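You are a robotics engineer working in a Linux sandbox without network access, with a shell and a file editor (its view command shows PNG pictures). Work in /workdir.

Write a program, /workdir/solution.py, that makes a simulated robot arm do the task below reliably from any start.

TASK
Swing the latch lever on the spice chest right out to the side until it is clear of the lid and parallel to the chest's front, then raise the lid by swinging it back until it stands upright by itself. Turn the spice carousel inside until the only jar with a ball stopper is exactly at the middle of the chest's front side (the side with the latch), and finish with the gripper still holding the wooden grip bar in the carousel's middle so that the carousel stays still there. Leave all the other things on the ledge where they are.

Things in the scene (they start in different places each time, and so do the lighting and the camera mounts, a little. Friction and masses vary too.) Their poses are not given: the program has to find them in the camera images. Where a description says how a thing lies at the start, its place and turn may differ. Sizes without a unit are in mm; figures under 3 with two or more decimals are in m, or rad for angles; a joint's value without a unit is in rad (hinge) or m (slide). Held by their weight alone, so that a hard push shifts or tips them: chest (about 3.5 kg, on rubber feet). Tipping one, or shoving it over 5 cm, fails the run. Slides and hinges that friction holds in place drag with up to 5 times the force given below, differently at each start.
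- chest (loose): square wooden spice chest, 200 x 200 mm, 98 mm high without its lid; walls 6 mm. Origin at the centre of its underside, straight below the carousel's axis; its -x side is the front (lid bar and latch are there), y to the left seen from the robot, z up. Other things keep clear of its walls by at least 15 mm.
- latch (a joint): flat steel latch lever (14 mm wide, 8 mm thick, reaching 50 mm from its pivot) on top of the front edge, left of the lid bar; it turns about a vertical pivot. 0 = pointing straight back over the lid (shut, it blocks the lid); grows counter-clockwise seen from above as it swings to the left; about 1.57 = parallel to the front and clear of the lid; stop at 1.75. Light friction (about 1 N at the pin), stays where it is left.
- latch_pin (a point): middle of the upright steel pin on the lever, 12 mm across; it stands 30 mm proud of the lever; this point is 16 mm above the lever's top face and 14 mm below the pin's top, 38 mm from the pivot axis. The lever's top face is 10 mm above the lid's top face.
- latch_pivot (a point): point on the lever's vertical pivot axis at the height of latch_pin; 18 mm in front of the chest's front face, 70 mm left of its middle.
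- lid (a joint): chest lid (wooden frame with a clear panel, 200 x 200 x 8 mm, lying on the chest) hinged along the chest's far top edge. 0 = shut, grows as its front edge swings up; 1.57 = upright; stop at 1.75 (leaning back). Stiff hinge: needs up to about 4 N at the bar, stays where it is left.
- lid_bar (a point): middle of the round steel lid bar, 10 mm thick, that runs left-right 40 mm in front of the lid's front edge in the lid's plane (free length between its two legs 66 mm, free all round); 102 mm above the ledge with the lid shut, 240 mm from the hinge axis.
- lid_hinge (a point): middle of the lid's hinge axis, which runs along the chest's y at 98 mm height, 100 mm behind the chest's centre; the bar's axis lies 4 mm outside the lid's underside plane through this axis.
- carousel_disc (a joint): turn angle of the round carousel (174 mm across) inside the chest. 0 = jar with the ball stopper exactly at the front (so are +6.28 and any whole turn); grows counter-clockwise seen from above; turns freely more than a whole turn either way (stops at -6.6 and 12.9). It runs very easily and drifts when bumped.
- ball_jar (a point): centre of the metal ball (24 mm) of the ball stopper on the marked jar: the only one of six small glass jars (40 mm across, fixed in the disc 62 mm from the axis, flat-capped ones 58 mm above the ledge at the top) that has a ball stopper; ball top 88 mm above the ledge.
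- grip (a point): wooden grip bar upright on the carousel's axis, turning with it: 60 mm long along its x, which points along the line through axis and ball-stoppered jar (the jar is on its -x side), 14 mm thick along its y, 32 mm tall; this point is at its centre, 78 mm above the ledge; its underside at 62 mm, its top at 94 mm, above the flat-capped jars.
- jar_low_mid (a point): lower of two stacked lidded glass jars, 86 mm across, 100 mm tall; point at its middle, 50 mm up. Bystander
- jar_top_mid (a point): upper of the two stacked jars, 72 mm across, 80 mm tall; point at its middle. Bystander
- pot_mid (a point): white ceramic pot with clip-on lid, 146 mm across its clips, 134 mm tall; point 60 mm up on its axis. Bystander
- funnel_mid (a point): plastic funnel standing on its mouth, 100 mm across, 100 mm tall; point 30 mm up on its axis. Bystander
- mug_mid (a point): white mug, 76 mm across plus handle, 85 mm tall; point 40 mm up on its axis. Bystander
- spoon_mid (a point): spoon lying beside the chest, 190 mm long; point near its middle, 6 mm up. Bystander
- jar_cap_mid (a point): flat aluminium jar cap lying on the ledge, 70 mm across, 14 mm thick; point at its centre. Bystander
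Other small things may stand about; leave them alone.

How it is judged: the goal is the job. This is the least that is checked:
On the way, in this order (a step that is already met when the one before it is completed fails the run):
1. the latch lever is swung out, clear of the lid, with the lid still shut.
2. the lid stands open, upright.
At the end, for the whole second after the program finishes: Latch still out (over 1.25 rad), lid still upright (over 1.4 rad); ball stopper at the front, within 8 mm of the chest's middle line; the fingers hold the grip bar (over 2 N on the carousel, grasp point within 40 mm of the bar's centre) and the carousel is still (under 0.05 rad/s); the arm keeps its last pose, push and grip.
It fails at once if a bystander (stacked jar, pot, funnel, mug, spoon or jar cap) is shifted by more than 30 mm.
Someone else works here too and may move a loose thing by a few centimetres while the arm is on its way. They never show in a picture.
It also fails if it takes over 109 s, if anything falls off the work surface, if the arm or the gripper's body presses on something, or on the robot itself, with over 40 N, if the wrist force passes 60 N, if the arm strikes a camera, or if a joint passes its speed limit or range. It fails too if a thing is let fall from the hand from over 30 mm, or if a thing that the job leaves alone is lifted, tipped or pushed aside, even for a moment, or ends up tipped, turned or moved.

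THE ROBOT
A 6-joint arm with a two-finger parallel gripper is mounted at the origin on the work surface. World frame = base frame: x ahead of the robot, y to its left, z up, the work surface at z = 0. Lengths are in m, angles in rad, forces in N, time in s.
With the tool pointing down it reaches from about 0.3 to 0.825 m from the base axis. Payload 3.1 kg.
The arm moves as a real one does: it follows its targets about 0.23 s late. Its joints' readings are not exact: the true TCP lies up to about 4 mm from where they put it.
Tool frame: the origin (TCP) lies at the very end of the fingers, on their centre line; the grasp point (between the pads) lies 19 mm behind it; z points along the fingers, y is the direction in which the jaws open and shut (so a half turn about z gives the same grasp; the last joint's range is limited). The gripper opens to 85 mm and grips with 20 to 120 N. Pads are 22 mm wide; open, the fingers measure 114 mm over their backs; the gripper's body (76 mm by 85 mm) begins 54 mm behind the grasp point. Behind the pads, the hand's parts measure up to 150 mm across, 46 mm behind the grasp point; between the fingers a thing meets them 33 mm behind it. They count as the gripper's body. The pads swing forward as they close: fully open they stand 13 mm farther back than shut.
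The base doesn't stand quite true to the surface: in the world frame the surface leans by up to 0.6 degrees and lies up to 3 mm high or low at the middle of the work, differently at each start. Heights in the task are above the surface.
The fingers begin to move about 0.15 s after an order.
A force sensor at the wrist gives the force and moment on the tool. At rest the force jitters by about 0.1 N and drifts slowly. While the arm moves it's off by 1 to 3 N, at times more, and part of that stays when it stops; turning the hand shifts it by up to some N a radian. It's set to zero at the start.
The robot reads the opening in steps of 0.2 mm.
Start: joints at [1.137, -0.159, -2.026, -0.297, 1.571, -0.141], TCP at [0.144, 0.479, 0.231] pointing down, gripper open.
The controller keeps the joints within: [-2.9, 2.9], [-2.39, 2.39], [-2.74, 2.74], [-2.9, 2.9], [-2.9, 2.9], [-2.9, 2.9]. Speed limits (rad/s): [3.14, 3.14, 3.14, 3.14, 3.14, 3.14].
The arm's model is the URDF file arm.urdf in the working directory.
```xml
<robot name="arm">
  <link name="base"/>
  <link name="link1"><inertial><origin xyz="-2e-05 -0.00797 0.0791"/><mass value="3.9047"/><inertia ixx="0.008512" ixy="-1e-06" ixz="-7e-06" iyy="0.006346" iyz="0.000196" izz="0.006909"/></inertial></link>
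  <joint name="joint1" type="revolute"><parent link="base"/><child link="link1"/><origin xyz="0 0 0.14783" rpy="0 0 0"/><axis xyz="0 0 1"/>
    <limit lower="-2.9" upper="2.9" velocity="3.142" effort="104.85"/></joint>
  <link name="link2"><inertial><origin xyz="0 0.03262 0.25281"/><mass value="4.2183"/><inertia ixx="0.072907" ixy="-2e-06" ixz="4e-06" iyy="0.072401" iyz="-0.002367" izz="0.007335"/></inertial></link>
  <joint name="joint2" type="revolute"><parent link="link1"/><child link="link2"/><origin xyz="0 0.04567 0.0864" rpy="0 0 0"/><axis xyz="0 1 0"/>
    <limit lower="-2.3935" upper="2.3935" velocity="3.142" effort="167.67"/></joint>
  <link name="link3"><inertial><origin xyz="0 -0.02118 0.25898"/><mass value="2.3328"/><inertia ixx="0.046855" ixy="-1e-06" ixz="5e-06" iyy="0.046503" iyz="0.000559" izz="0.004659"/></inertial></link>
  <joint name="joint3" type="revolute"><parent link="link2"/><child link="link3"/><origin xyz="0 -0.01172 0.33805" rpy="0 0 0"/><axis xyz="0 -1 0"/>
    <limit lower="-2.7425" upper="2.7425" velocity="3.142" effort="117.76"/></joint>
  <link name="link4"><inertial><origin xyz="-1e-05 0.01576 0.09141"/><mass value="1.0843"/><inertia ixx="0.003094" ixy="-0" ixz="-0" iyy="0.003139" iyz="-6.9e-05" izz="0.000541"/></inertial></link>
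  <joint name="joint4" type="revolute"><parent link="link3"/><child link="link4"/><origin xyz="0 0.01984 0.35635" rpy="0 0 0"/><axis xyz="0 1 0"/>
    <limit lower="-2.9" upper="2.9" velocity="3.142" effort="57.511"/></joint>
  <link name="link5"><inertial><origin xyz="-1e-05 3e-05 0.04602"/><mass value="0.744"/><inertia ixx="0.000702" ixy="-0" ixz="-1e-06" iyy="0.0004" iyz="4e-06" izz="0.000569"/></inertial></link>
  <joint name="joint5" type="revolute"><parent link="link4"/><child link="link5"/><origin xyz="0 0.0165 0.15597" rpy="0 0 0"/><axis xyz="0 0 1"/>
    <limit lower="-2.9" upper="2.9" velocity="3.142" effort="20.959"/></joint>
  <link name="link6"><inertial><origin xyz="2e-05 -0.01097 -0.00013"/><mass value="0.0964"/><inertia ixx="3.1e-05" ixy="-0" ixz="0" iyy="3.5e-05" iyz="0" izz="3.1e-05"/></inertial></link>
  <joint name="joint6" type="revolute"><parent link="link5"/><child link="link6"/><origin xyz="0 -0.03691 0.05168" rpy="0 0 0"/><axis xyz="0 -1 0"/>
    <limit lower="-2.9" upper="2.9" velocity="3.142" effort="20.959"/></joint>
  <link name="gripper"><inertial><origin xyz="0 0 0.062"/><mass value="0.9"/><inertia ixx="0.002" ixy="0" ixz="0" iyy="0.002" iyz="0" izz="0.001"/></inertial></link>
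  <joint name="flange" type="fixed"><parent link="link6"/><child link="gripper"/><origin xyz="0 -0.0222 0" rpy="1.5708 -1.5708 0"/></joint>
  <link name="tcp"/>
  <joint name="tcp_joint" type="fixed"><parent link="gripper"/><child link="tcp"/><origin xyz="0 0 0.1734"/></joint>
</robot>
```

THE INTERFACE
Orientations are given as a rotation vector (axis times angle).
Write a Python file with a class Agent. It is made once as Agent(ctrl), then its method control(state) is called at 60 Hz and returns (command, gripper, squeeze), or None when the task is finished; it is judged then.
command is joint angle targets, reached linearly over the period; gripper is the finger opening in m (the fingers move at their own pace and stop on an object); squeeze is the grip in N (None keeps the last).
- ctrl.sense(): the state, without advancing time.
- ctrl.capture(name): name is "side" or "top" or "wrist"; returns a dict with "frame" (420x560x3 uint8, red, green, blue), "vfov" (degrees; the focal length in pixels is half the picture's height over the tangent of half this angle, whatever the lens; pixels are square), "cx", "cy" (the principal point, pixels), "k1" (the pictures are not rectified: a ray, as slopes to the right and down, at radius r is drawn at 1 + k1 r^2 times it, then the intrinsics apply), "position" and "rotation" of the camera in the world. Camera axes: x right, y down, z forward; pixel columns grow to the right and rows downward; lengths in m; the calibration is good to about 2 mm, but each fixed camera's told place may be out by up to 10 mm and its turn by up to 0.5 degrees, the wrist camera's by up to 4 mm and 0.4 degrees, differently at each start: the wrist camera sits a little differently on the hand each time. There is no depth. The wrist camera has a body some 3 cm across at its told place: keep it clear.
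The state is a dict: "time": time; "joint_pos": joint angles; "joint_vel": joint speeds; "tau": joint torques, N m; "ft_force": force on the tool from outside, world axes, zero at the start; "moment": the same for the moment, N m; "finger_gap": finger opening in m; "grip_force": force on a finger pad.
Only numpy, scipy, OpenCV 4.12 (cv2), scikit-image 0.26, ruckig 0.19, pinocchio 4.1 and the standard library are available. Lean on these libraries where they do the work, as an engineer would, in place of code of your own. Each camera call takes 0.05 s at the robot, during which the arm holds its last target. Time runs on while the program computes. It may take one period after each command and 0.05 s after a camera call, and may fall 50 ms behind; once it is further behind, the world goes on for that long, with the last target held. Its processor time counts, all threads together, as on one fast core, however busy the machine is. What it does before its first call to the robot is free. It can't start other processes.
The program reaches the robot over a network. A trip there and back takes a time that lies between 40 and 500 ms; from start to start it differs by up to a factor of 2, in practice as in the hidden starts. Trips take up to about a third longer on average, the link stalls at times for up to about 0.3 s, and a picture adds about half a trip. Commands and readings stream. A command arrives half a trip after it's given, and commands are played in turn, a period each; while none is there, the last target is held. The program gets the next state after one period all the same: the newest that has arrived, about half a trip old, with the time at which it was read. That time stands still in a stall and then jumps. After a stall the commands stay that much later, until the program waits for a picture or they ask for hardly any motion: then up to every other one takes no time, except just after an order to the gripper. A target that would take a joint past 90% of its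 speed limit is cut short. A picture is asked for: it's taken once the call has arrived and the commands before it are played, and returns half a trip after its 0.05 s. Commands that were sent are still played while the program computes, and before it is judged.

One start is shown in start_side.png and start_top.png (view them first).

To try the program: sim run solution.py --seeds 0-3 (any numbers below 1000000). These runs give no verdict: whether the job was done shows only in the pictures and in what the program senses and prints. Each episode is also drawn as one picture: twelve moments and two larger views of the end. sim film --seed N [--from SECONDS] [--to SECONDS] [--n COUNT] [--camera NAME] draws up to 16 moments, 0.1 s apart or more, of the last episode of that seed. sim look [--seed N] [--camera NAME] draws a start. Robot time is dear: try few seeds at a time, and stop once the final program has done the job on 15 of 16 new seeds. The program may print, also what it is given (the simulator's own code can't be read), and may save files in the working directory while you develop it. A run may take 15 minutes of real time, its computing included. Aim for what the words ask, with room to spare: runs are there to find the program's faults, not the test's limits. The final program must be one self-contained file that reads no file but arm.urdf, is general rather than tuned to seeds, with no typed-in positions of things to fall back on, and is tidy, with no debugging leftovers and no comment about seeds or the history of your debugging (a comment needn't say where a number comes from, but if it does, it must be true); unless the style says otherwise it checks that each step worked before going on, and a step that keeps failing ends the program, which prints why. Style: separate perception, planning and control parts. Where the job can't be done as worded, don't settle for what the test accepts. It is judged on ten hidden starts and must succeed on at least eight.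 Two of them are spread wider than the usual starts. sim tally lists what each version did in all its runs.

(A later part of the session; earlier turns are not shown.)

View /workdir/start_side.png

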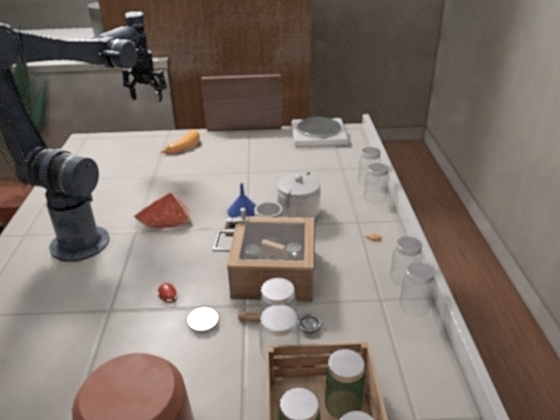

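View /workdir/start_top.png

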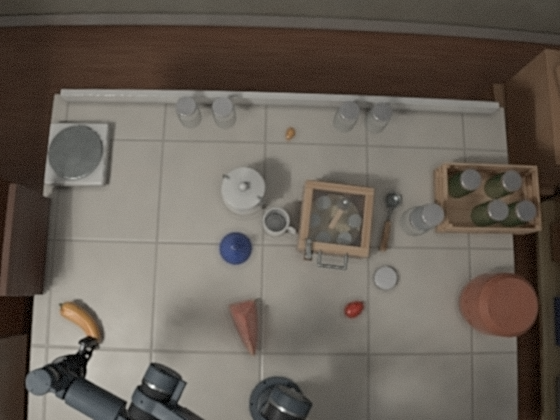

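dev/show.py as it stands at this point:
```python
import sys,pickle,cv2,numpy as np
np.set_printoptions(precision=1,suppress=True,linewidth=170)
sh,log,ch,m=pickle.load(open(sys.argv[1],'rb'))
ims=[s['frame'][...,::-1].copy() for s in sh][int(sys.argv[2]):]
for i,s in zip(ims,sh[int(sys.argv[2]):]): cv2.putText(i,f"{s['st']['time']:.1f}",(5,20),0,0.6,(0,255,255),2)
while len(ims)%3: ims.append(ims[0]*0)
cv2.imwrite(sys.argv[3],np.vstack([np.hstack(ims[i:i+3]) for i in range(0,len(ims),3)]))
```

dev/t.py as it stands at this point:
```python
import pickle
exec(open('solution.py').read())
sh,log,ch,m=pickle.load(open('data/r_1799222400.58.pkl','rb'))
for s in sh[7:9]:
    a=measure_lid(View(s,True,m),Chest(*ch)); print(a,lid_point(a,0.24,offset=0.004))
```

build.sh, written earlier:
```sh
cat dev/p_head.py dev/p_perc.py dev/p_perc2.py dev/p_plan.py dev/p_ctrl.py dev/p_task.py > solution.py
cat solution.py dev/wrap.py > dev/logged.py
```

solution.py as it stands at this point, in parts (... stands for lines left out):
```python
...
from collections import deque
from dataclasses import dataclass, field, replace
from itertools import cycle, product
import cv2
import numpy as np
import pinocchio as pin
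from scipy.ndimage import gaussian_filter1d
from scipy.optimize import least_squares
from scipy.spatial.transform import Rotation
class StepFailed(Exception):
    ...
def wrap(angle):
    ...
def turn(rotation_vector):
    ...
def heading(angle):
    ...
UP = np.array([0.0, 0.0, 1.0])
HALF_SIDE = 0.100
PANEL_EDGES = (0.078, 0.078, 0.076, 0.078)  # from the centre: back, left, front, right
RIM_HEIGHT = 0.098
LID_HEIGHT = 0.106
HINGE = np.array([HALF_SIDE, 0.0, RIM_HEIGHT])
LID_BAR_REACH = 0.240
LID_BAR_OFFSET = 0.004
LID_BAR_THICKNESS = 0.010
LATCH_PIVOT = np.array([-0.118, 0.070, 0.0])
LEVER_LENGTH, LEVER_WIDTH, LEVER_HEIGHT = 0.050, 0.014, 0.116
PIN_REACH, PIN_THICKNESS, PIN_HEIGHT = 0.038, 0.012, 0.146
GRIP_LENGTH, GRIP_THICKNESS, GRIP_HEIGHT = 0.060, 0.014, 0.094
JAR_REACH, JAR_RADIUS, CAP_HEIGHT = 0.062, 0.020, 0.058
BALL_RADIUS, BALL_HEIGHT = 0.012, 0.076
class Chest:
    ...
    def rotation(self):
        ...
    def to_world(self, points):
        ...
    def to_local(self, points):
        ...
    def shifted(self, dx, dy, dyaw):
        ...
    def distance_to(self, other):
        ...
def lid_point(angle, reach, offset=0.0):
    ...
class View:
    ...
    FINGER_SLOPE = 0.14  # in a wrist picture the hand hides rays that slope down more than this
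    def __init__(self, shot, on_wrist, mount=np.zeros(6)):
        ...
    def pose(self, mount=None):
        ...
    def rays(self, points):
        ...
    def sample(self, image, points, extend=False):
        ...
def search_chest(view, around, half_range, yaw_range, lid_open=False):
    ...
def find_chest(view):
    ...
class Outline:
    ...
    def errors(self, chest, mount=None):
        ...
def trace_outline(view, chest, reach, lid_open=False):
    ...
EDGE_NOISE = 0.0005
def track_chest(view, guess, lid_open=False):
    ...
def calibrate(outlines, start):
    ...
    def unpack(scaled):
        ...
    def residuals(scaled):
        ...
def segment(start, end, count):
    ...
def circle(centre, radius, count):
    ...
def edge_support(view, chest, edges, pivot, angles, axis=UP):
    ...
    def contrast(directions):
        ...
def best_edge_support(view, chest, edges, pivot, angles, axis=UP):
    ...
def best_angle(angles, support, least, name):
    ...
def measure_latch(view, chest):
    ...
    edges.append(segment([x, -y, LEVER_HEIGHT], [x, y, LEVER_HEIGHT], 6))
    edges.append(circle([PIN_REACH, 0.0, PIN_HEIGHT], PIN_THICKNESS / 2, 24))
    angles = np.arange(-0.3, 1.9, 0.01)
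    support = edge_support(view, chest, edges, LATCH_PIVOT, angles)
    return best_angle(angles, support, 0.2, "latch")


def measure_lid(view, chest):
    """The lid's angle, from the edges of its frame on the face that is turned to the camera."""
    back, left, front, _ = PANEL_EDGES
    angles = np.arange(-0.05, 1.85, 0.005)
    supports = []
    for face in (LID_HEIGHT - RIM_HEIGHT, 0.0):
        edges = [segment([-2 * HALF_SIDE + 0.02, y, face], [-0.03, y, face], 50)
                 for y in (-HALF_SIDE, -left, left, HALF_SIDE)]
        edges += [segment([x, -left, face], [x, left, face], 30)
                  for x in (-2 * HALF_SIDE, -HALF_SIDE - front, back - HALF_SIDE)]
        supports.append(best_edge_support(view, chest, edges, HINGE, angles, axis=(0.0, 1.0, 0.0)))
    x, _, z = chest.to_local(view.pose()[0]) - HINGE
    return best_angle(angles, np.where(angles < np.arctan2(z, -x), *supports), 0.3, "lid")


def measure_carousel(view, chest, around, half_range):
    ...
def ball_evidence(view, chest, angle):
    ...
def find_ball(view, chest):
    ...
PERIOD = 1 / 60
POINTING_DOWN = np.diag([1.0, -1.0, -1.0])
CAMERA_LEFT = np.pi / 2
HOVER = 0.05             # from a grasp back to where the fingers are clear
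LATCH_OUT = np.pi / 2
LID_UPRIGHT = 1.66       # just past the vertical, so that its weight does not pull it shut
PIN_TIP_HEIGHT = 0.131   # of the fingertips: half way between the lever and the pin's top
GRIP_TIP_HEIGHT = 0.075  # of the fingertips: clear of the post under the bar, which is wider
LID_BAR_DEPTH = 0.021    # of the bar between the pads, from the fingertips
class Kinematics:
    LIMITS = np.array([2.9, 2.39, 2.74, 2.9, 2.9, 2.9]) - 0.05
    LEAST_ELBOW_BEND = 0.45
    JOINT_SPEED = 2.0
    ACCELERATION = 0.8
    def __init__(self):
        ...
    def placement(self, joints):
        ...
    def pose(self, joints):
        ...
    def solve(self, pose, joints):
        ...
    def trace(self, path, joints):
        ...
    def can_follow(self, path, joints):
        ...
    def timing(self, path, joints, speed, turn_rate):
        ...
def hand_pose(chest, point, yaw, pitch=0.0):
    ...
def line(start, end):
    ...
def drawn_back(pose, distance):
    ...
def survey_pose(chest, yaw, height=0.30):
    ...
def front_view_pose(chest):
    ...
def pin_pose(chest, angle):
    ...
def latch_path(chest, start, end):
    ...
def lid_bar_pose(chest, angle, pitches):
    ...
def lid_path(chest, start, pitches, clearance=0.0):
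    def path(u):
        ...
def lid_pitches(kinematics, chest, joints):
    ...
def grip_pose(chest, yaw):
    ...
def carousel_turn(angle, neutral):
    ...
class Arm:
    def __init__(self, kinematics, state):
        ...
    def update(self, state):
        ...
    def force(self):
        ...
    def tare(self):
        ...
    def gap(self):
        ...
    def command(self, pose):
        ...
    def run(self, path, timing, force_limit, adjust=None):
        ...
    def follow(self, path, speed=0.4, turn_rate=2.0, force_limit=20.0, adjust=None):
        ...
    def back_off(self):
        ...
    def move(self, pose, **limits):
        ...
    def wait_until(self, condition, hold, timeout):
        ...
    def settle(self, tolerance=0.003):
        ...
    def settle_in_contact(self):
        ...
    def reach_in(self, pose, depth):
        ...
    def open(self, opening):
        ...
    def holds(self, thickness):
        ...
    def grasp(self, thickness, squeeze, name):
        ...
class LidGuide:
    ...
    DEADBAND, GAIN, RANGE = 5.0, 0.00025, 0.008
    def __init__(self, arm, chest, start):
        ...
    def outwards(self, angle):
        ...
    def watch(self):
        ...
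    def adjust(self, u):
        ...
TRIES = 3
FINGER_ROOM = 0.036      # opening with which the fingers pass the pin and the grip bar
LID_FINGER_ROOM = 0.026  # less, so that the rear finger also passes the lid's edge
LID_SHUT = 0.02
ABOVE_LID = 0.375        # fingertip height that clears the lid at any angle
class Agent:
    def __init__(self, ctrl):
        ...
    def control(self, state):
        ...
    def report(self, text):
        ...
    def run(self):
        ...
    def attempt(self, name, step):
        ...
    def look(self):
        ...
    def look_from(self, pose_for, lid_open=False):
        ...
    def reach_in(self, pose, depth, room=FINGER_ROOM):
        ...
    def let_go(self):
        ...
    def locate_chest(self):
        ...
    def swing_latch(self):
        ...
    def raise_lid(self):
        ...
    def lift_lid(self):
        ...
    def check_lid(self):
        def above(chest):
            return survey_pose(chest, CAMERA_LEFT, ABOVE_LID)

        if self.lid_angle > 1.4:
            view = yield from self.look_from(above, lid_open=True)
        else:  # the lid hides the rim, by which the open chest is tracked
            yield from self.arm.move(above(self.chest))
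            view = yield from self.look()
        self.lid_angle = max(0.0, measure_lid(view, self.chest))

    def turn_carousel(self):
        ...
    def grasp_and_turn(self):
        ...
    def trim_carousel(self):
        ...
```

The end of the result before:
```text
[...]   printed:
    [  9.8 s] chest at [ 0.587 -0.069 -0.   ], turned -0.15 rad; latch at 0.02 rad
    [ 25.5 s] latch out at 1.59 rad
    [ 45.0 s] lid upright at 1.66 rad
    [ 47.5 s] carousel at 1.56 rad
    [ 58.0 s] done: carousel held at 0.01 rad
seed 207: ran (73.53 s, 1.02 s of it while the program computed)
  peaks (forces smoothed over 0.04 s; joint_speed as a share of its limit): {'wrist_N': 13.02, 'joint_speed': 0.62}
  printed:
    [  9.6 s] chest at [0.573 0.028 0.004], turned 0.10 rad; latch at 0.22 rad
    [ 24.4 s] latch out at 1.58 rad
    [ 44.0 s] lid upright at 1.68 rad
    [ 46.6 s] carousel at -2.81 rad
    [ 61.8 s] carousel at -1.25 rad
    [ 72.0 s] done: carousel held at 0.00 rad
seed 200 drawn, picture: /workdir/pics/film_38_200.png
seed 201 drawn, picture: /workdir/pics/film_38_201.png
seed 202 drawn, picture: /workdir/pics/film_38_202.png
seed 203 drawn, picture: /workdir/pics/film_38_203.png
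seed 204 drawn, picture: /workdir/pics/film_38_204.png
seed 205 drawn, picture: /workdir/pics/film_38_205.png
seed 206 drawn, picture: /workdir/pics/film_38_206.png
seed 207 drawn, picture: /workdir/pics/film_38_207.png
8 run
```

```bash
cd /workdir; sim run dev/logged.py --seeds 204 | tee /tmp/o.txt | tail -22; f=$(grep -o 'data/r_.*pkl' /tmp/o.txt); python3 dev/show.py $f 7 pics/m.png; cat > dev/t.py <<'E'
import pickle,glob
exec(open('solution.py').read())
np.set_printoptions(precision=2,suppress=True,linewidth=200)
def best_angle(angles,support,least,name):
    s=gaussian_filter1d(support,1.5,mode='nearest'); b=s.argmax(); d=abs(angles-angles[b]); r=np.where(d>0.2,s,-9).argmax()
    print(f"{angles[b]:.2f} {s[b]:.2f} rival {angles[r]:.2f} {s[r]:.2f}",s[10::20]); return angles[b]
for f in sorted(glob.glob('data/r_*'))[2:]:
    sh,log,ch,m=pickle.load(open(f,'rb')); c=Chest(*ch)
    for s in sh:
        if s['name']=='wrist' and s['position'][2]>0.5: measure_lid(View(s,True,m),c)
E
python3 dev/t.py
```

View /workdir/pics/m.png

```text
            lid -0.05 top 0.49 lead 0.05
    [ 44.5 s] could not raise the lid: the lid cannot be made out in the wrist picture
            track [-0.   0.2] -1 n 179 in 1.00
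            lid 1.67 top 0.46 lead 0.19
    [ 46.2 s] lid upright at 1.67 rad
            track [0.4 0.3] 1 n 179 in 1.00
            carousel -0.38 top 0.79 lead 0.33
            ball 3.2
            ball 21.8
    [ 48.8 s] carousel at 2.76 rad
            carousel 2.76 top 0.89 lead 0.62
            track [-0.1  0. ] 0 n 179 in 1.00
            carousel 1.19 top 0.85 lead 0.40
            ball 19.6
            ball 3.6
    [ 62.4 s] carousel at 1.19 rad
            carousel 1.19 top 0.77 lead 0.57
            carousel 0.01 top 0.70 lead 0.61
    [ 73.6 s] done: carousel held at 0.01 rad
    data/r_1799222888.23.pkl
seed 204 drawn, picture: /workdir/pics/film_39_204.png
1 run
1.66 0.69 rival -0.02 0.41 [0.4  0.28 0.19 0.19 0.23 0.24 0.15 0.15 0.13 0.12 0.11 0.11 0.06 0.04 0.04 0.06 0.33 0.45 0.07]
1.66 0.64 rival -0.05 0.35 [0.26 0.2  0.27 0.22 0.25 0.25 0.18 0.15 0.18 0.12 0.08 0.08 0.05 0.04 0.04 0.05 0.25 0.43 0.1 ]
1.67 0.72 rival -0.02 0.31 [0.29 0.18 0.16 0.19 0.2  0.22 0.2  0.19 0.14 0.14 0.11 0.11 0.09 0.06 0.04 0.02 0.19 0.5  0.1 ]
1.66 0.75 rival -0.05 0.41 [0.31 0.23 0.27 0.23 0.27 0.23 0.2  0.21 0.14 0.14 0.11 0.08 0.07 0.05 0.04 0.08 0.29 0.54 0.1 ]
0.89 0.50 rival -0.05 0.23 [ 0.08  0.06  0.09  0.07  0.14  0.07  0.17  0.14  0.25  0.42  0.07  0.08  0.08  0.02  0.   -0.01  0.03  0.04  0.01]
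1.67 0.65 rival -0.00 0.39 [0.39 0.26 0.19 0.1  0.24 0.25 0.15 0.17 0.14 0.1  0.09 0.06 0.06 0.06 0.06 0.06 0.16 0.5  0.2 ]
0.83 0.66 rival -0.05 0.17 [0.17 0.11 0.13 0.07 0.1  0.17 0.06 0.2  0.51 0.2  0.06 0.09 0.08 0.09 0.09 0.09 0.09 0.09 0.12]
0.87 0.52 rival -0.05 0.20 [0.05 0.06 0.1  0.06 0.09 0.04 0.1  0.17 0.16 0.48 0.12 0.07 0.1  0.04 0.   0.   0.03 0.02 0.02]
1.67 0.62 rival -0.05 0.46 [0.23 0.15 0.2  0.23 0.18 0.17 0.17 0.17 0.14 0.08 0.1  0.07 0.07 0.04 0.05 0.06 0.23 0.47 0.16]
0.88 0.61 rival 0.54 0.18 [0.08 0.11 0.07 0.04 0.09 0.13 0.12 0.11 0.24 0.48 0.07 0.1  0.08 0.1  0.1  0.09 0.09 0.09 0.11]
0.88 0.62 rival 0.54 0.18 [0.09 0.11 0.07 0.03 0.06 0.13 0.13 0.11 0.23 0.48 0.07 0.09 0.08 0.1  0.09 0.09 0.08 0.09 0.09]
1.66 0.82 rival -0.05 0.46 [0.39 0.14 0.19 0.19 0.17 0.17 0.19 0.18 0.14 0.09 0.1  0.11 0.09 0.11 0.12 0.09 0.31 0.49 0.09]
1.68 0.53 rival -0.05 0.33 [0.31 0.12 0.12 0.14 0.23 0.23 0.16 0.17 0.15 0.11 0.14 0.07 0.03 0.05 0.05 0.05 0.13 0.48 0.23]
1.67 0.49 rival -0.03 0.39 [0.35 0.22 0.16 0.16 0.22 0.22 0.15 0.15 0.11 0.14 0.13 0.09 0.08 0.08 0.07 0.09 0.16 0.35 0.15]
1.67 0.50 rival -0.05 0.40 [0.33 0.22 0.17 0.13 0.2  0.19 0.16 0.16 0.1  0.17 0.14 0.07 0.07 0.08 0.08 0.1  0.17 0.36 0.14]
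```

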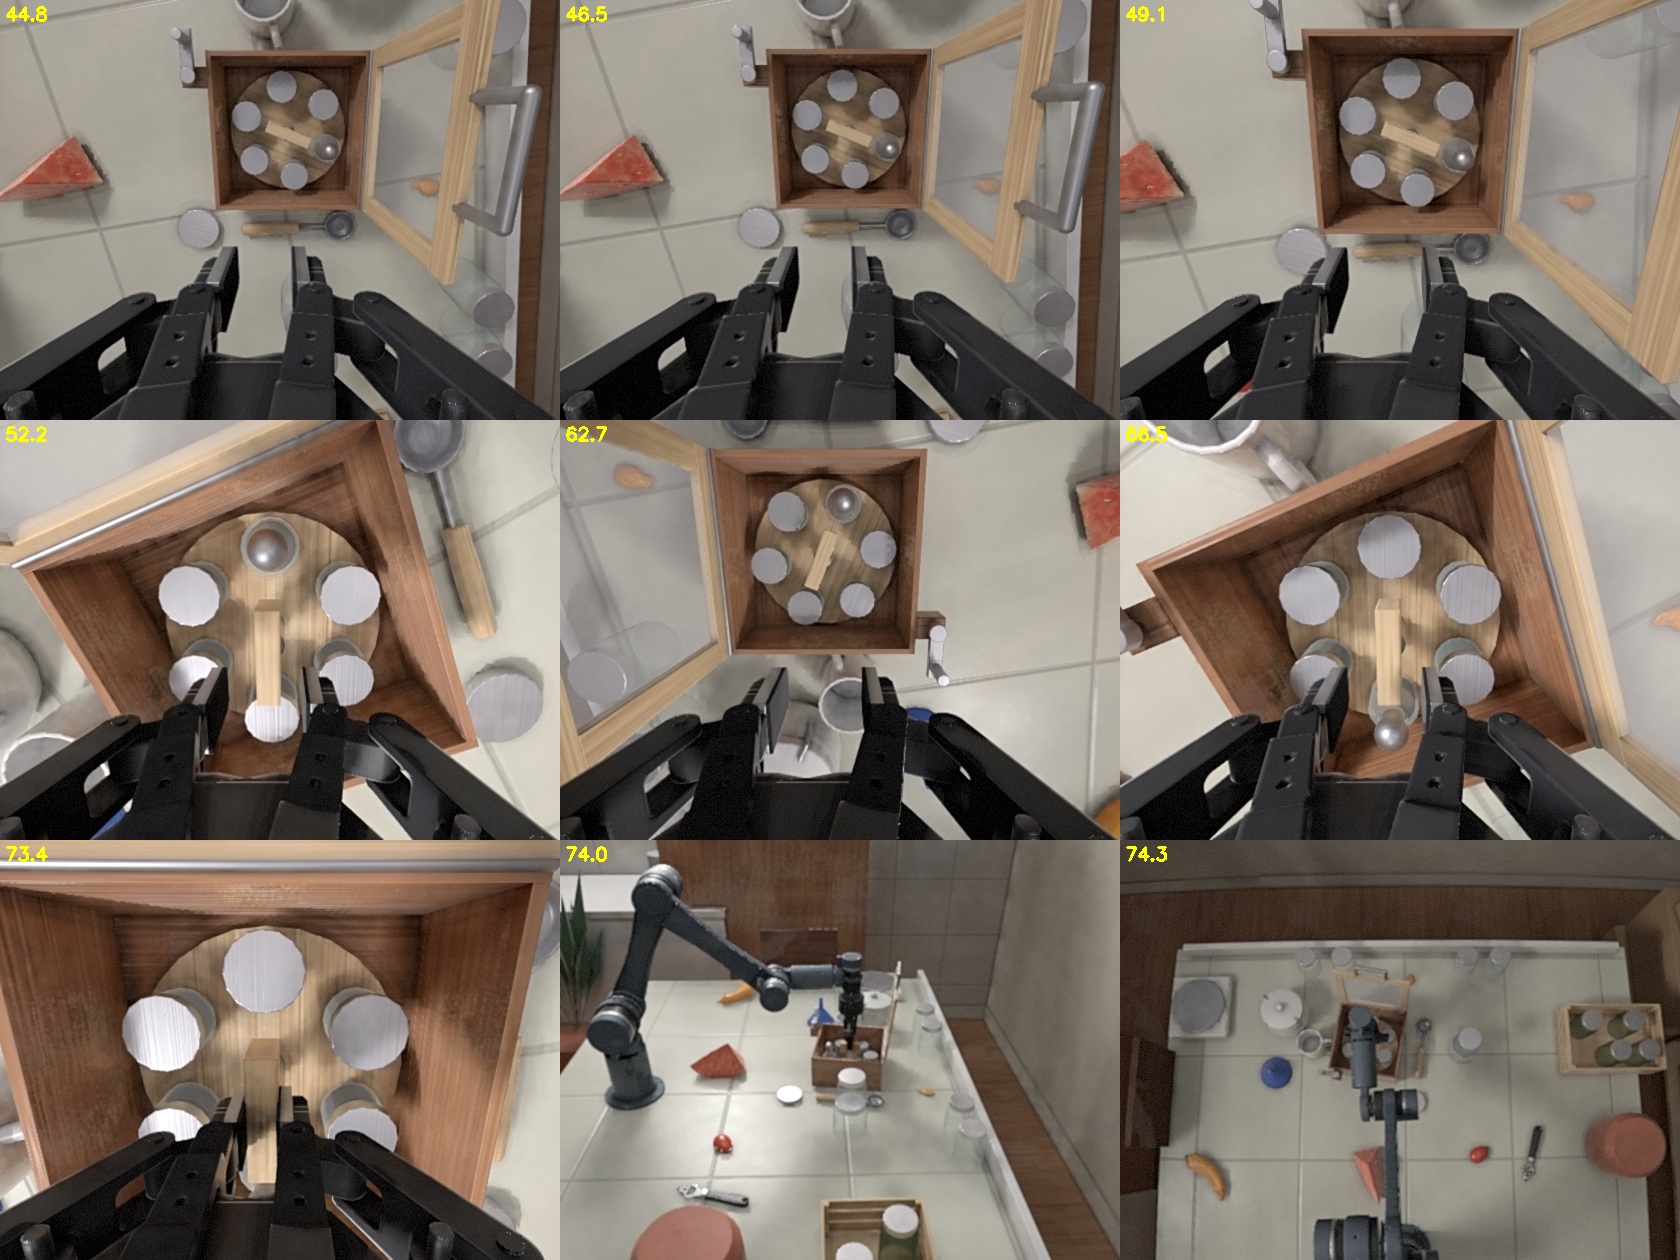

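```bash
cd /workdir; python3 - <<'E'
def sub(f,a,b):
    s=open(f).read(); assert a in s,(f,a); open(f,'w').write(s.replace(a,b))
P='dev/p_perc2.py'
sub(P,'''def measure_lid(view, chest):
    """The lid's angle, from the edges of its frame on the face that is turned to the camera."""''','''def measure_lid(view, chest, around):
    """The lid's angle, from the edges of its frame on the face that is turned to the camera.

    Only angles near a guess are tried, as the bare rim of the open chest resembles a shut lid.
    """''')
sub(P,"np.arange(-0.05, 1.85, 0.005)","np.arange(max(around - 0.5, -0.05), min(around + 0.5, 1.85), 0.005)")
sub(P,'0.3, "lid"','0.25, "lid"')
sub('dev/p_task.py',"measure_lid(view, self.chest)","measure_lid(view, self.chest, self.lid_angle)")
E
sh dev/build.sh; sed -i 's/measure_lid(View(s,True,m),c)/measure_lid(View(s,True,m),c,1.66)/; s/,s\[10::20\])/)/' dev/t.py; python3 dev/t.py; md5sum solution.py; sim run solution.py --seeds 300-315 | grep -v drawn
```

```text
1.66 0.69 rival 1.24 0.07
1.66 0.64 rival 1.16 0.05
1.67 0.72 rival 1.25 0.10
1.66 0.75 rival 1.20 0.07
1.18 0.11 rival 1.72 0.10
1.67 0.65 rival 1.46 0.07
1.85 0.14 rival 1.28 0.11
1.16 0.11 rival 1.73 0.09
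1.67 0.62 rival 1.19 0.07
1.85 0.15 rival 1.16 0.11
1.85 0.13 rival 1.36 0.11
1.66 0.82 rival 1.27 0.12
1.68 0.53 rival 1.42 0.07
1.67 0.49 rival 1.19 0.08
1.67 0.50 rival 1.46 0.09
7a4f86623e308d295b1abd9d1b37ebd7  solution.py
seed 300: ran (56.22 s, 0.35 s of it while the program computed)
  peaks (forces smoothed over 0.04 s; joint_speed as a share of its limit): {'wrist_N': 13.22, 'joint_speed': 0.6}
  printed:
    [  9.2 s] chest at [0.602 0.058 0.002], turned -0.15 rad; latch at 0.28 rad
    [ 23.5 s] latch out at 1.60 rad
    [ 42.6 s] lid upright at 1.66 rad
    [ 44.6 s] carousel at 1.38 rad
    [ 54.8 s] done: carousel held at 0.00 rad
seed 301: ran (56.61 s, 0.33 s of it while the program computed)
  peaks (forces smoothed over 0.04 s; joint_speed as a share of its limit): {'wrist_N': 13.32, 'joint_speed': 0.62}
  printed:
    [  9.9 s] chest at [ 0.564 -0.138 -0.   ], turned 0.23 rad; latch at 0.10 rad
    [ 23.9 s] latch out at 1.59 rad
    [ 42.7 s] lid upright at 1.67 rad
    [ 44.6 s] carousel at -1.07 rad
    [ 55.2 s] done: carousel held at 0.00 rad
seed 302: ran (61.68 s, 0.35 s of it while the program computed)
  peaks (forces smoothed over 0.04 s; joint_speed as a share of its limit): {'wrist_N': 17.72, 'joint_speed': 0.62}
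  printed:
    [ 10.0 s] chest at [ 0.604 -0.004  0.002], turned 0.03 rad; latch at 0.27 rad
    [ 24.6 s] latch out at 1.59 rad
    [ 44.4 s] lid upright at 1.66 rad
    [ 46.4 s] carousel at -2.17 rad
    [ 60.2 s] done: carousel held at 0.00 rad
seed 303: ran (73.13 s, 0.49 s of it while the program computed)
  peaks (forces smoothed over 0.04 s; joint_speed as a share of its limit): {'wrist_N': 14.79, 'joint_speed': 0.61}
  printed:
    [  9.9 s] chest at [ 0.609 -0.051  0.001], turned 0.19 rad; latch at 0.26 rad
    [ 24.8 s] latch out at 1.59 rad
    [ 44.1 s] lid upright at 1.66 rad
    [ 46.2 s] carousel at -3.13 rad
    [ 61.4 s] carousel at -1.56 rad
    [ 71.6 s] done: carousel held at 0.00 rad
seed 304: ran (58.85 s, 0.34 s of it while the program computed)
  peaks (forces smoothed over 0.04 s; joint_speed as a share of its limit): {'wrist_N': 13.8, 'joint_speed': 0.6}
  printed:
    [  9.9 s] chest at [ 0.606 -0.043  0.001], turned -0.07 rad; latch at 0.14 rad
    [ 24.8 s] latch out at 1.58 rad
    [ 44.6 s] lid upright at 1.66 rad
    [ 46.7 s] carousel at 1.84 rad
    [ 57.4 s] done: carousel held at 0.00 rad
seed 305: ran (56.33 s, 0.35 s of it while the program computed)
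  peaks (forces smoothed over 0.04 s; joint_speed as a share of its limit): {'wrist_N': 18.05, 'joint_speed': 0.6}
  printed:
    [  8.9 s] chest at [ 0.554  0.042 -0.001], turned -0.25 rad; latch at 0.12 rad
    [ 23.4 s] latch out at 1.60 rad
    [ 42.1 s] lid upright at 1.67 rad
    [ 44.0 s] carousel at 2.33 rad
    [ 54.9 s] done: carousel held at 0.01 rad
seed 306: ran (60.1 s, 0.34 s of it while the program computed)
  peaks (forces smoothed over 0.04 s; joint_speed as a share of its limit): {'wrist_N': 14.66, 'joint_speed': 0.6}
  printed:
    [ 10.0 s] chest at [ 0.581 -0.038  0.003], turned 0.00 rad; latch at 0.19 rad
    [ 26.2 s] latch out at 1.61 rad
    [ 45.7 s] lid upright at 1.66 rad
    [ 47.8 s] carousel at 1.85 rad
    [ 58.6 s] done: carousel held at 0.00 rad
seed 307: ran (58.59 s, 0.33 s of it while the program computed)
  peaks (forces smoothed over 0.04 s; joint_speed as a share of its limit): {'wrist_N': 16.01, 'joint_speed': 0.6}
  printed:
    [ 10.5 s] chest at [ 0.606 -0.128  0.   ], turned 0.08 rad; latch at 0.17 rad
    [ 25.1 s] latch out at 1.60 rad
    [ 44.9 s] lid upright at 1.67 rad
    [ 47.0 s] carousel at 1.44 rad
    [ 57.1 s] done: carousel held at 0.01 rad
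seed 308: ran (62.14 s, 0.35 s of it while the program computed)
  peaks (forces smoothed over 0.04 s; joint_speed as a share of its limit): {'wrist_N': 14.51, 'joint_speed': 0.62}
  printed:
    [  9.9 s] chest at [ 0.619 -0.011  0.002], turned 0.00 rad; latch at 0.27 rad
    [ 24.7 s] latch out at 1.58 rad
    [ 44.2 s] lid upright at 1.67 rad
    [ 46.3 s] carousel at -2.34 rad
    [ 60.6 s] done: carousel held at 0.00 rad
seed 309: ran (72.25 s, 0.47 s of it while the program computed)
  peaks (forces smoothed over 0.04 s; joint_speed as a share of its limit): {'wrist_N': 17.97, 'joint_speed': 0.62}
  printed:
    [  9.4 s] chest at [0.594 0.058 0.   ], turned -0.22 rad; latch at 0.08 rad
    [ 24.5 s] latch out at 1.51 rad
    [ 43.9 s] lid upright at 1.67 rad
    [ 46.0 s] carousel at -2.43 rad
    [ 61.3 s] carousel at -0.86 rad
    [ 70.8 s] done: carousel held at 0.01 rad
seed 310: ran (60.01 s, 0.34 s of it while the program computed)
  peaks (forces smoothed over 0.04 s; joint_speed as a share of its limit): {'wrist_N': 16.46, 'joint_speed': 0.61}
  printed:
    [  9.5 s] chest at [ 0.59  -0.028  0.001], turned -0.02 rad; latch at 0.24 rad
    [ 23.7 s] latch out at 1.58 rad
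    [ 42.9 s] lid upright at 1.67 rad
    [ 44.8 s] carousel at -2.19 rad
    [ 58.5 s] done: carousel held at -0.01 rad
seed 311: ran (56.35 s, 0.37 s of it while the program computed)
  peaks (forces smoothed over 0.04 s; joint_speed as a share of its limit): {'wrist_N': 16.44, 'joint_speed': 0.6}
  printed:
    [  9.4 s] chest at [ 0.557 -0.05   0.001], turned -0.27 rad; latch at 0.19 rad
    [ 23.9 s] latch out at 1.58 rad
    [ 42.9 s] lid upright at 1.67 rad
    [ 45.0 s] carousel at 1.49 rad
    [ 54.9 s] done: carousel held at 0.01 rad
seed 312: ran (57.04 s, 0.33 s of it while the program computed)
  peaks (forces smoothed over 0.04 s; joint_speed as a share of its limit): {'wrist_N': 17.13, 'joint_speed': 0.6}
  printed:
    [  9.7 s] chest at [0.568 0.071 0.002], turned 0.20 rad; latch at 0.26 rad
    [ 24.6 s] latch out at 1.59 rad
    [ 43.7 s] lid upright at 1.66 rad
    [ 45.8 s] carousel at 0.95 rad
    [ 55.6 s] done: carousel held at 0.01 rad
seed 313: ran (69.93 s, 0.5 s of it while the program computed)
  peaks (forces smoothed over 0.04 s; joint_speed as a share of its limit): {'wrist_N': 16.76, 'joint_speed': 0.62}
  printed:
    [  9.5 s] chest at [ 0.612 -0.08   0.002], turned -0.06 rad; latch at 0.15 rad
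    [ 23.5 s] latch out at 1.58 rad
    [ 42.2 s] lid upright at 1.66 rad
    [ 44.0 s] carousel at -2.83 rad
    [ 58.8 s] carousel at -1.26 rad
    [ 68.5 s] done: carousel held at 0.00 rad
seed 314: ran (73.16 s, 0.47 s of it while the program computed)
  peaks (forces smoothed over 0.04 s; joint_speed as a share of its limit): {'wrist_N': 12.95, 'joint_speed': 0.62}
  printed:
    [  9.6 s] chest at [0.611 0.044 0.003], turned -0.22 rad; latch at 0.21 rad
    [ 24.3 s] latch out at 1.57 rad
    [ 43.8 s] lid upright at 1.66 rad
    [ 45.9 s] carousel at 3.14 rad
    [ 59.2 s] carousel at 1.57 rad
    [ 71.7 s] done: carousel held at -0.01 rad
seed 315: ran (58.13 s, 0.37 s of it while the program computed)
  peaks (forces smoothed over 0.04 s; joint_speed as a share of its limit): {'wrist_N': 19.99, 'joint_speed': 0.61}
  printed:
    [  9.3 s] chest at [0.581 0.103 0.003], turned 0.14 rad; latch at 0.20 rad
    [ 23.8 s] latch out at 1.58 rad
    [ 43.4 s] lid upright at 1.68 rad
    [ 45.4 s] carousel at -1.12 rad
    [ 56.6 s] done: carousel held at -0.01 rad
16 run
```

```bash
cd /workdir; python3 - <<'E'
import glob,cv2,numpy as np
W=[];S=[]
for s in range(300,316):
    im=cv2.imread(glob.glob(f'pics/film_*_{s}.png')[0])
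    w=cv2.resize(im[675:,:600],(440,330),interpolation=cv2.INTER_AREA); cv2.putText(w,str(s),(370,22),0,0.7,(0,255,255),2); W.append(w)
    a=cv2.resize(im[50:200,70:270],(300,225),interpolation=cv2.INTER_CUBIC); b=cv2.resize(im[500:650,970:1170],(300,225),interpolation=cv2.INTER_CUBIC)
    S.append(np.hstack([a,b,im[785:1010,730:1030]]))
cv2.imwrite('pics/m.png',np.vstack([np.hstack(W[i:i+4]) for i in range(0,16,4)]))
cv2.imwrite('pics/m2.png',np.vstack([np.hstack(S[i:i+2]) for i in range(0,16,2)]))
E
sim tally; grep -n -i 'seed\|debug\|pickle' solution.py; wc -l solution.py; md5sum solution.py
```

View /workdir/pics/m.png

View /workdir/pics/m2.png

```text
versions 1-1: 8 runs
version 2, dev/probe1.py: 4 runs, on seeds 0-3; peak wrist force 2 N, highest fall 0 mm, largest shift of a thing to be left alone 0 mm
version 3, dev/logged.py: 2 runs, on seeds 0-1; peak wrist force 23 N, highest fall 0 mm, largest shift of a thing to be left alone 0 mm
version 4, dev/logged.py: 4 runs, on seeds 0-3; peak wrist force 18 N, highest fall 0 mm, largest shift of a thing to be left alone 0 mm
version 5, dev/faults.py: 2 runs, on seeds 4-5; peak wrist force 60 N, highest fall 0 mm, largest shift of a thing to be left alone 0 mm
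version 6, dev/faults.py: 2 runs, on seeds 4-5; peak wrist force 60 N, highest fall 0 mm, largest shift of a thing to be left alone 0 mm
version 7, dev/faults.py: 2 runs, on seeds 4-5; peak wrist force 51 N, highest fall 0 mm, largest shift of a thing to be left alone 0 mm
version 8, dev/faults.py: 1 runs, on seeds 5; peak wrist force 17 N, highest fall 0 mm, largest shift of a thing to be left alone 0 mm
version 9, solution.py: 4 runs, on seeds 100-103; peak wrist force 19 N, highest fall 0 mm, largest shift of a thing to be left alone 0 mm
version 10, dev/faults.py: 1 runs, on seeds 6; peak wrist force 14 N, highest fall 0 mm, largest shift of a thing to be left alone 0 mm
version 11, solution.py: 8 runs, on seeds 200-207; peak wrist force 17 N, highest fall 0 mm, largest shift of a thing to be left alone 0 mm
version 12, dev/logged.py: 1 runs, on seeds 204; peak wrist force 16 N, highest fall 0 mm, largest shift of a thing to be left alone 0 mm
version 13, solution.py as it stands: 16 runs, on seeds 300-315; peak wrist force 20 N, highest fall 0 mm, largest shift of a thing to be left alone 1 mm
907 solution.py
7a4f86623e308d295b1abd9d1b37ebd7  solution.py
```

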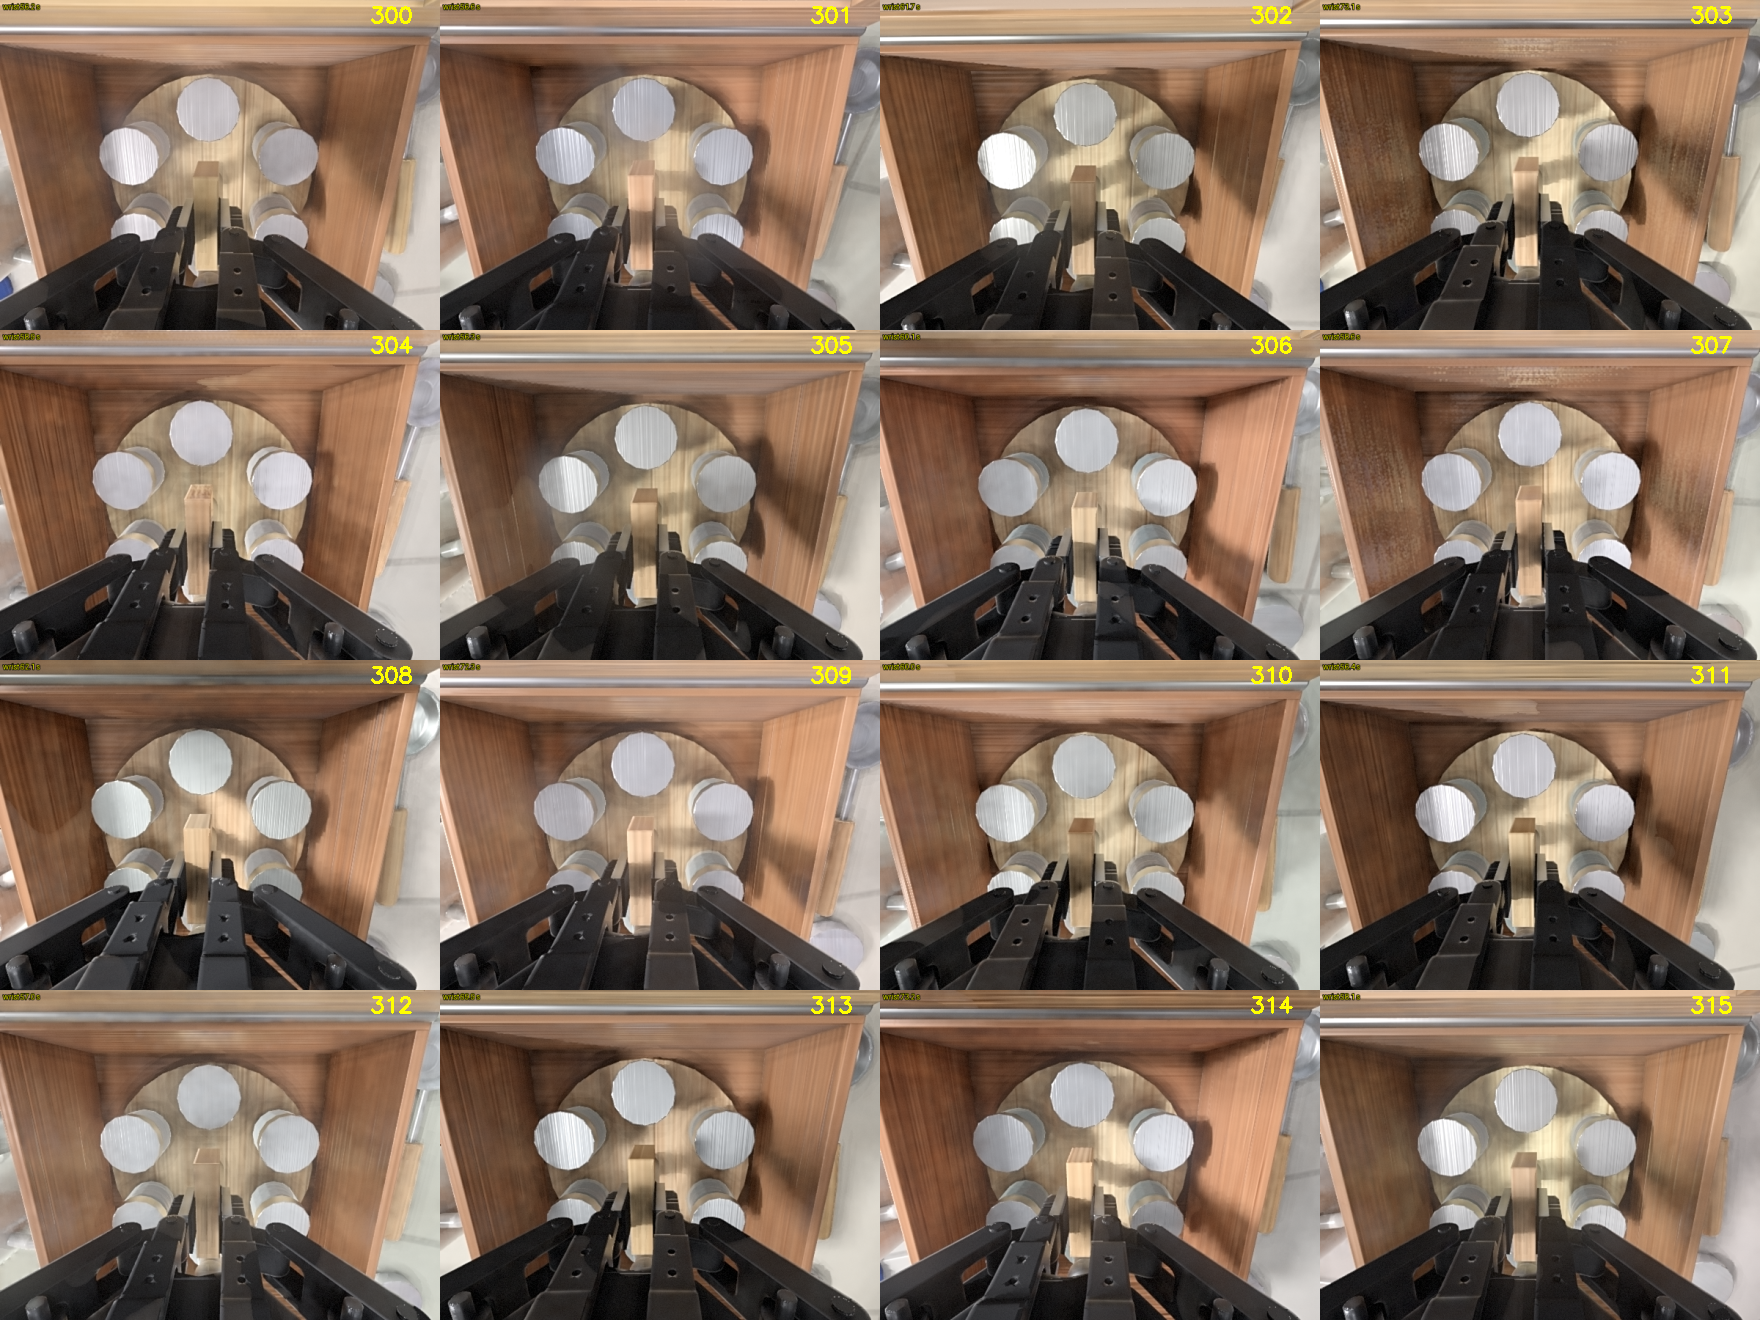

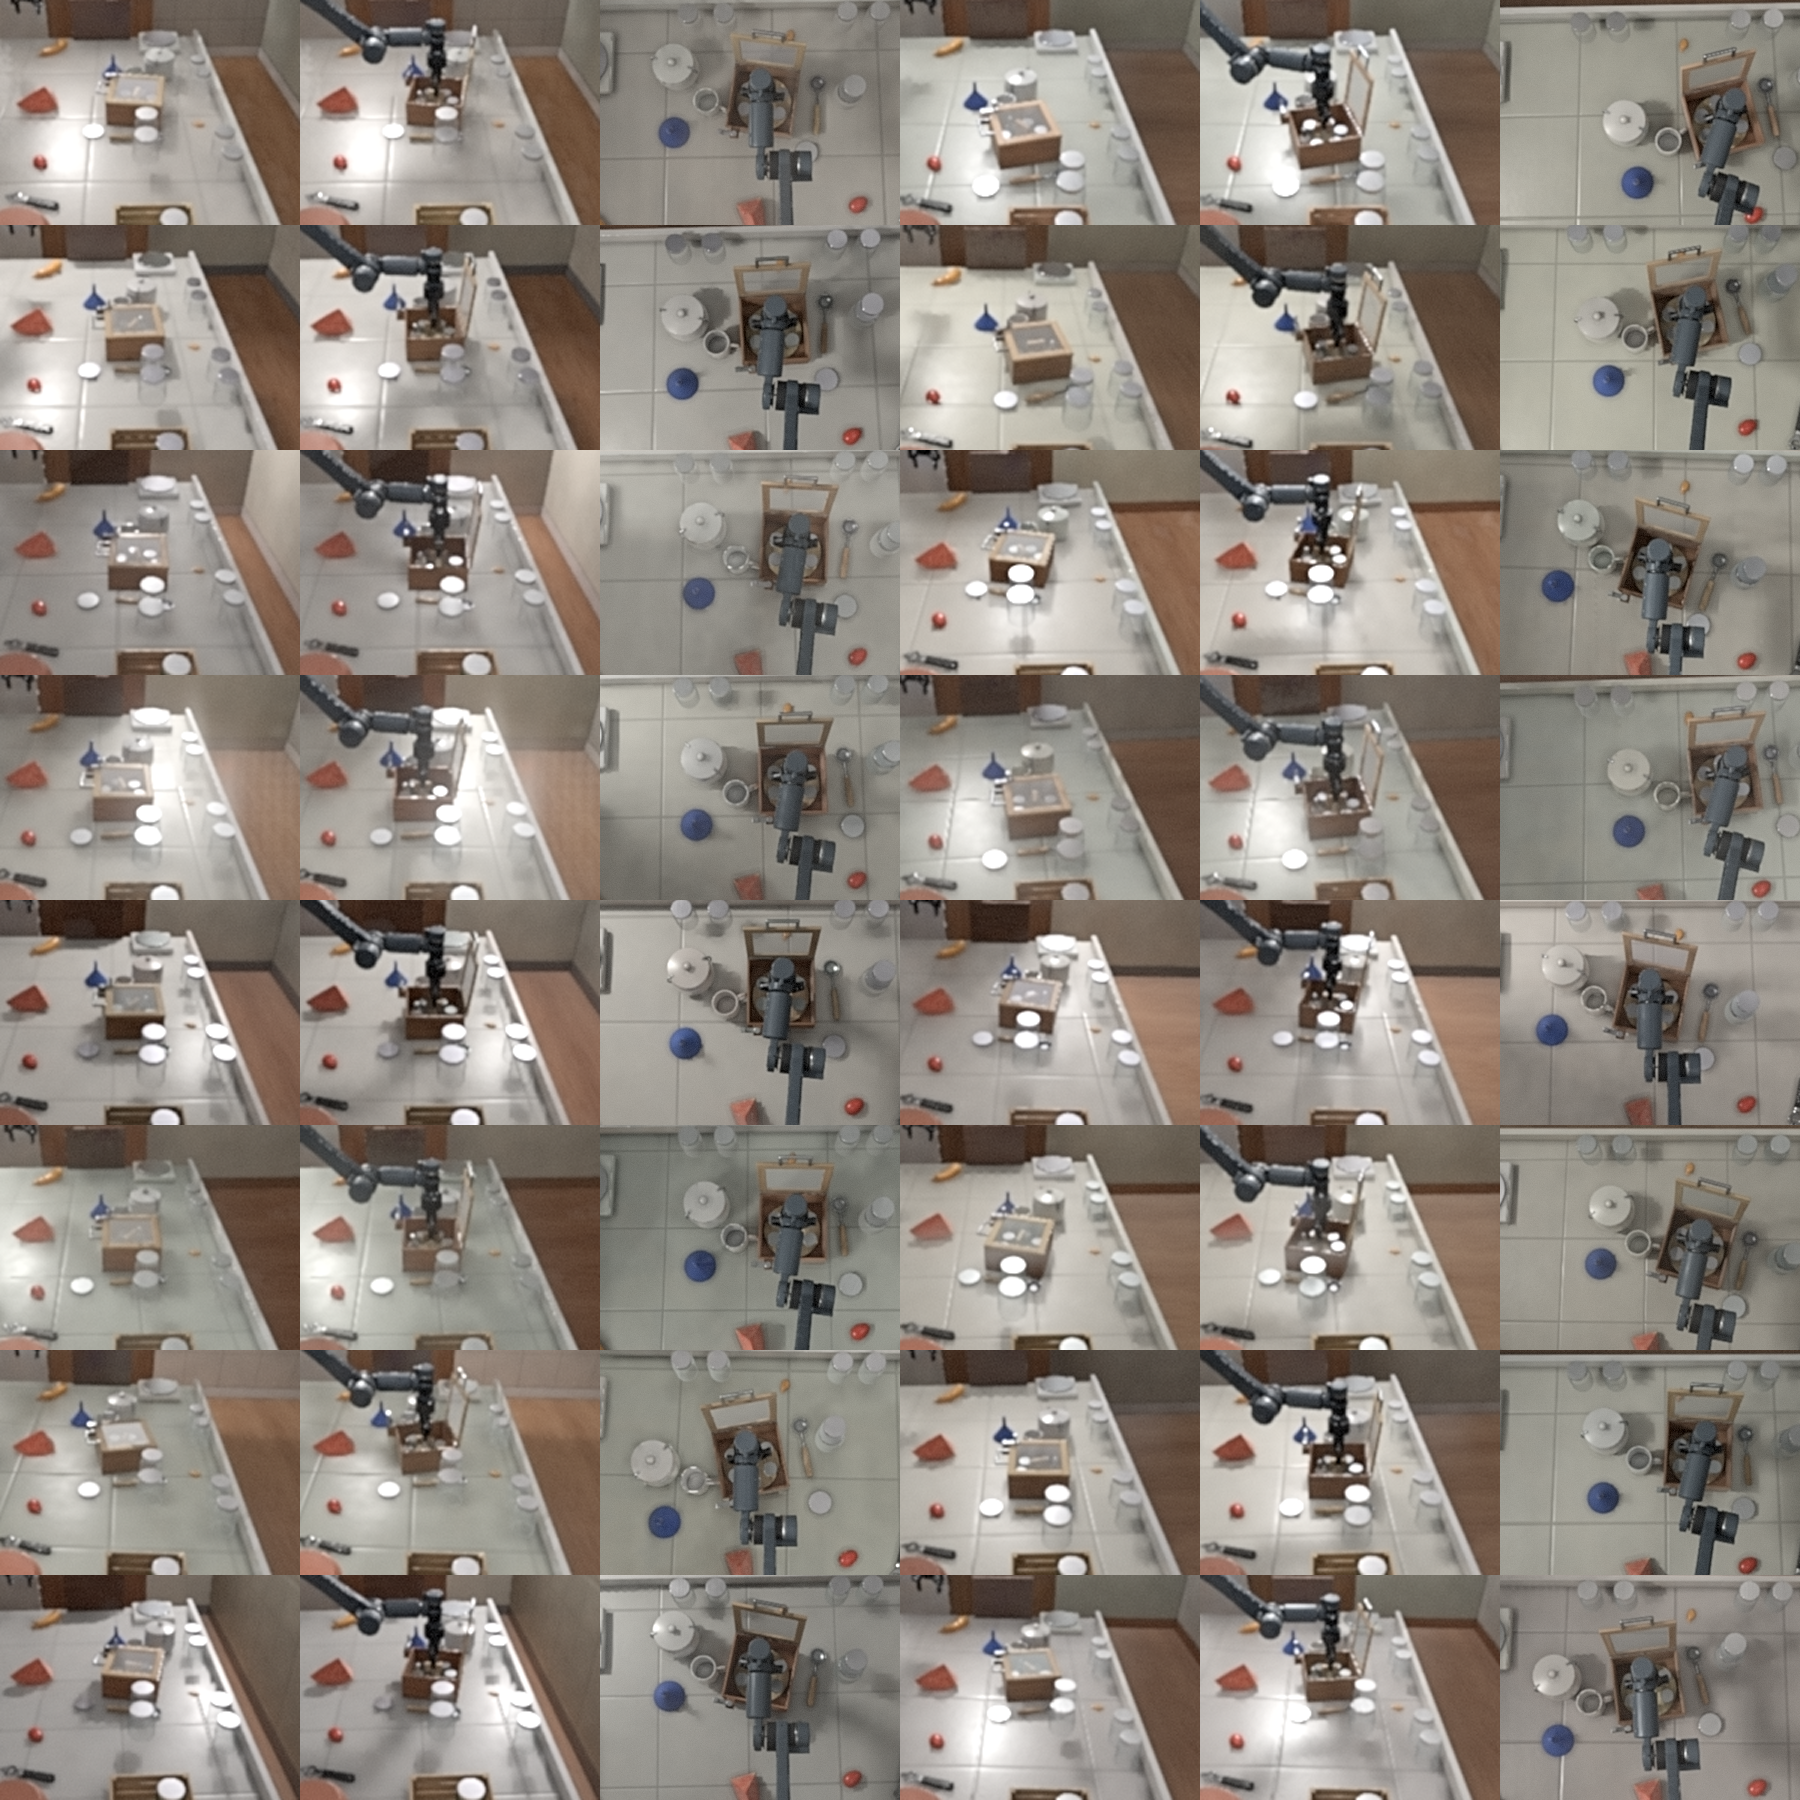

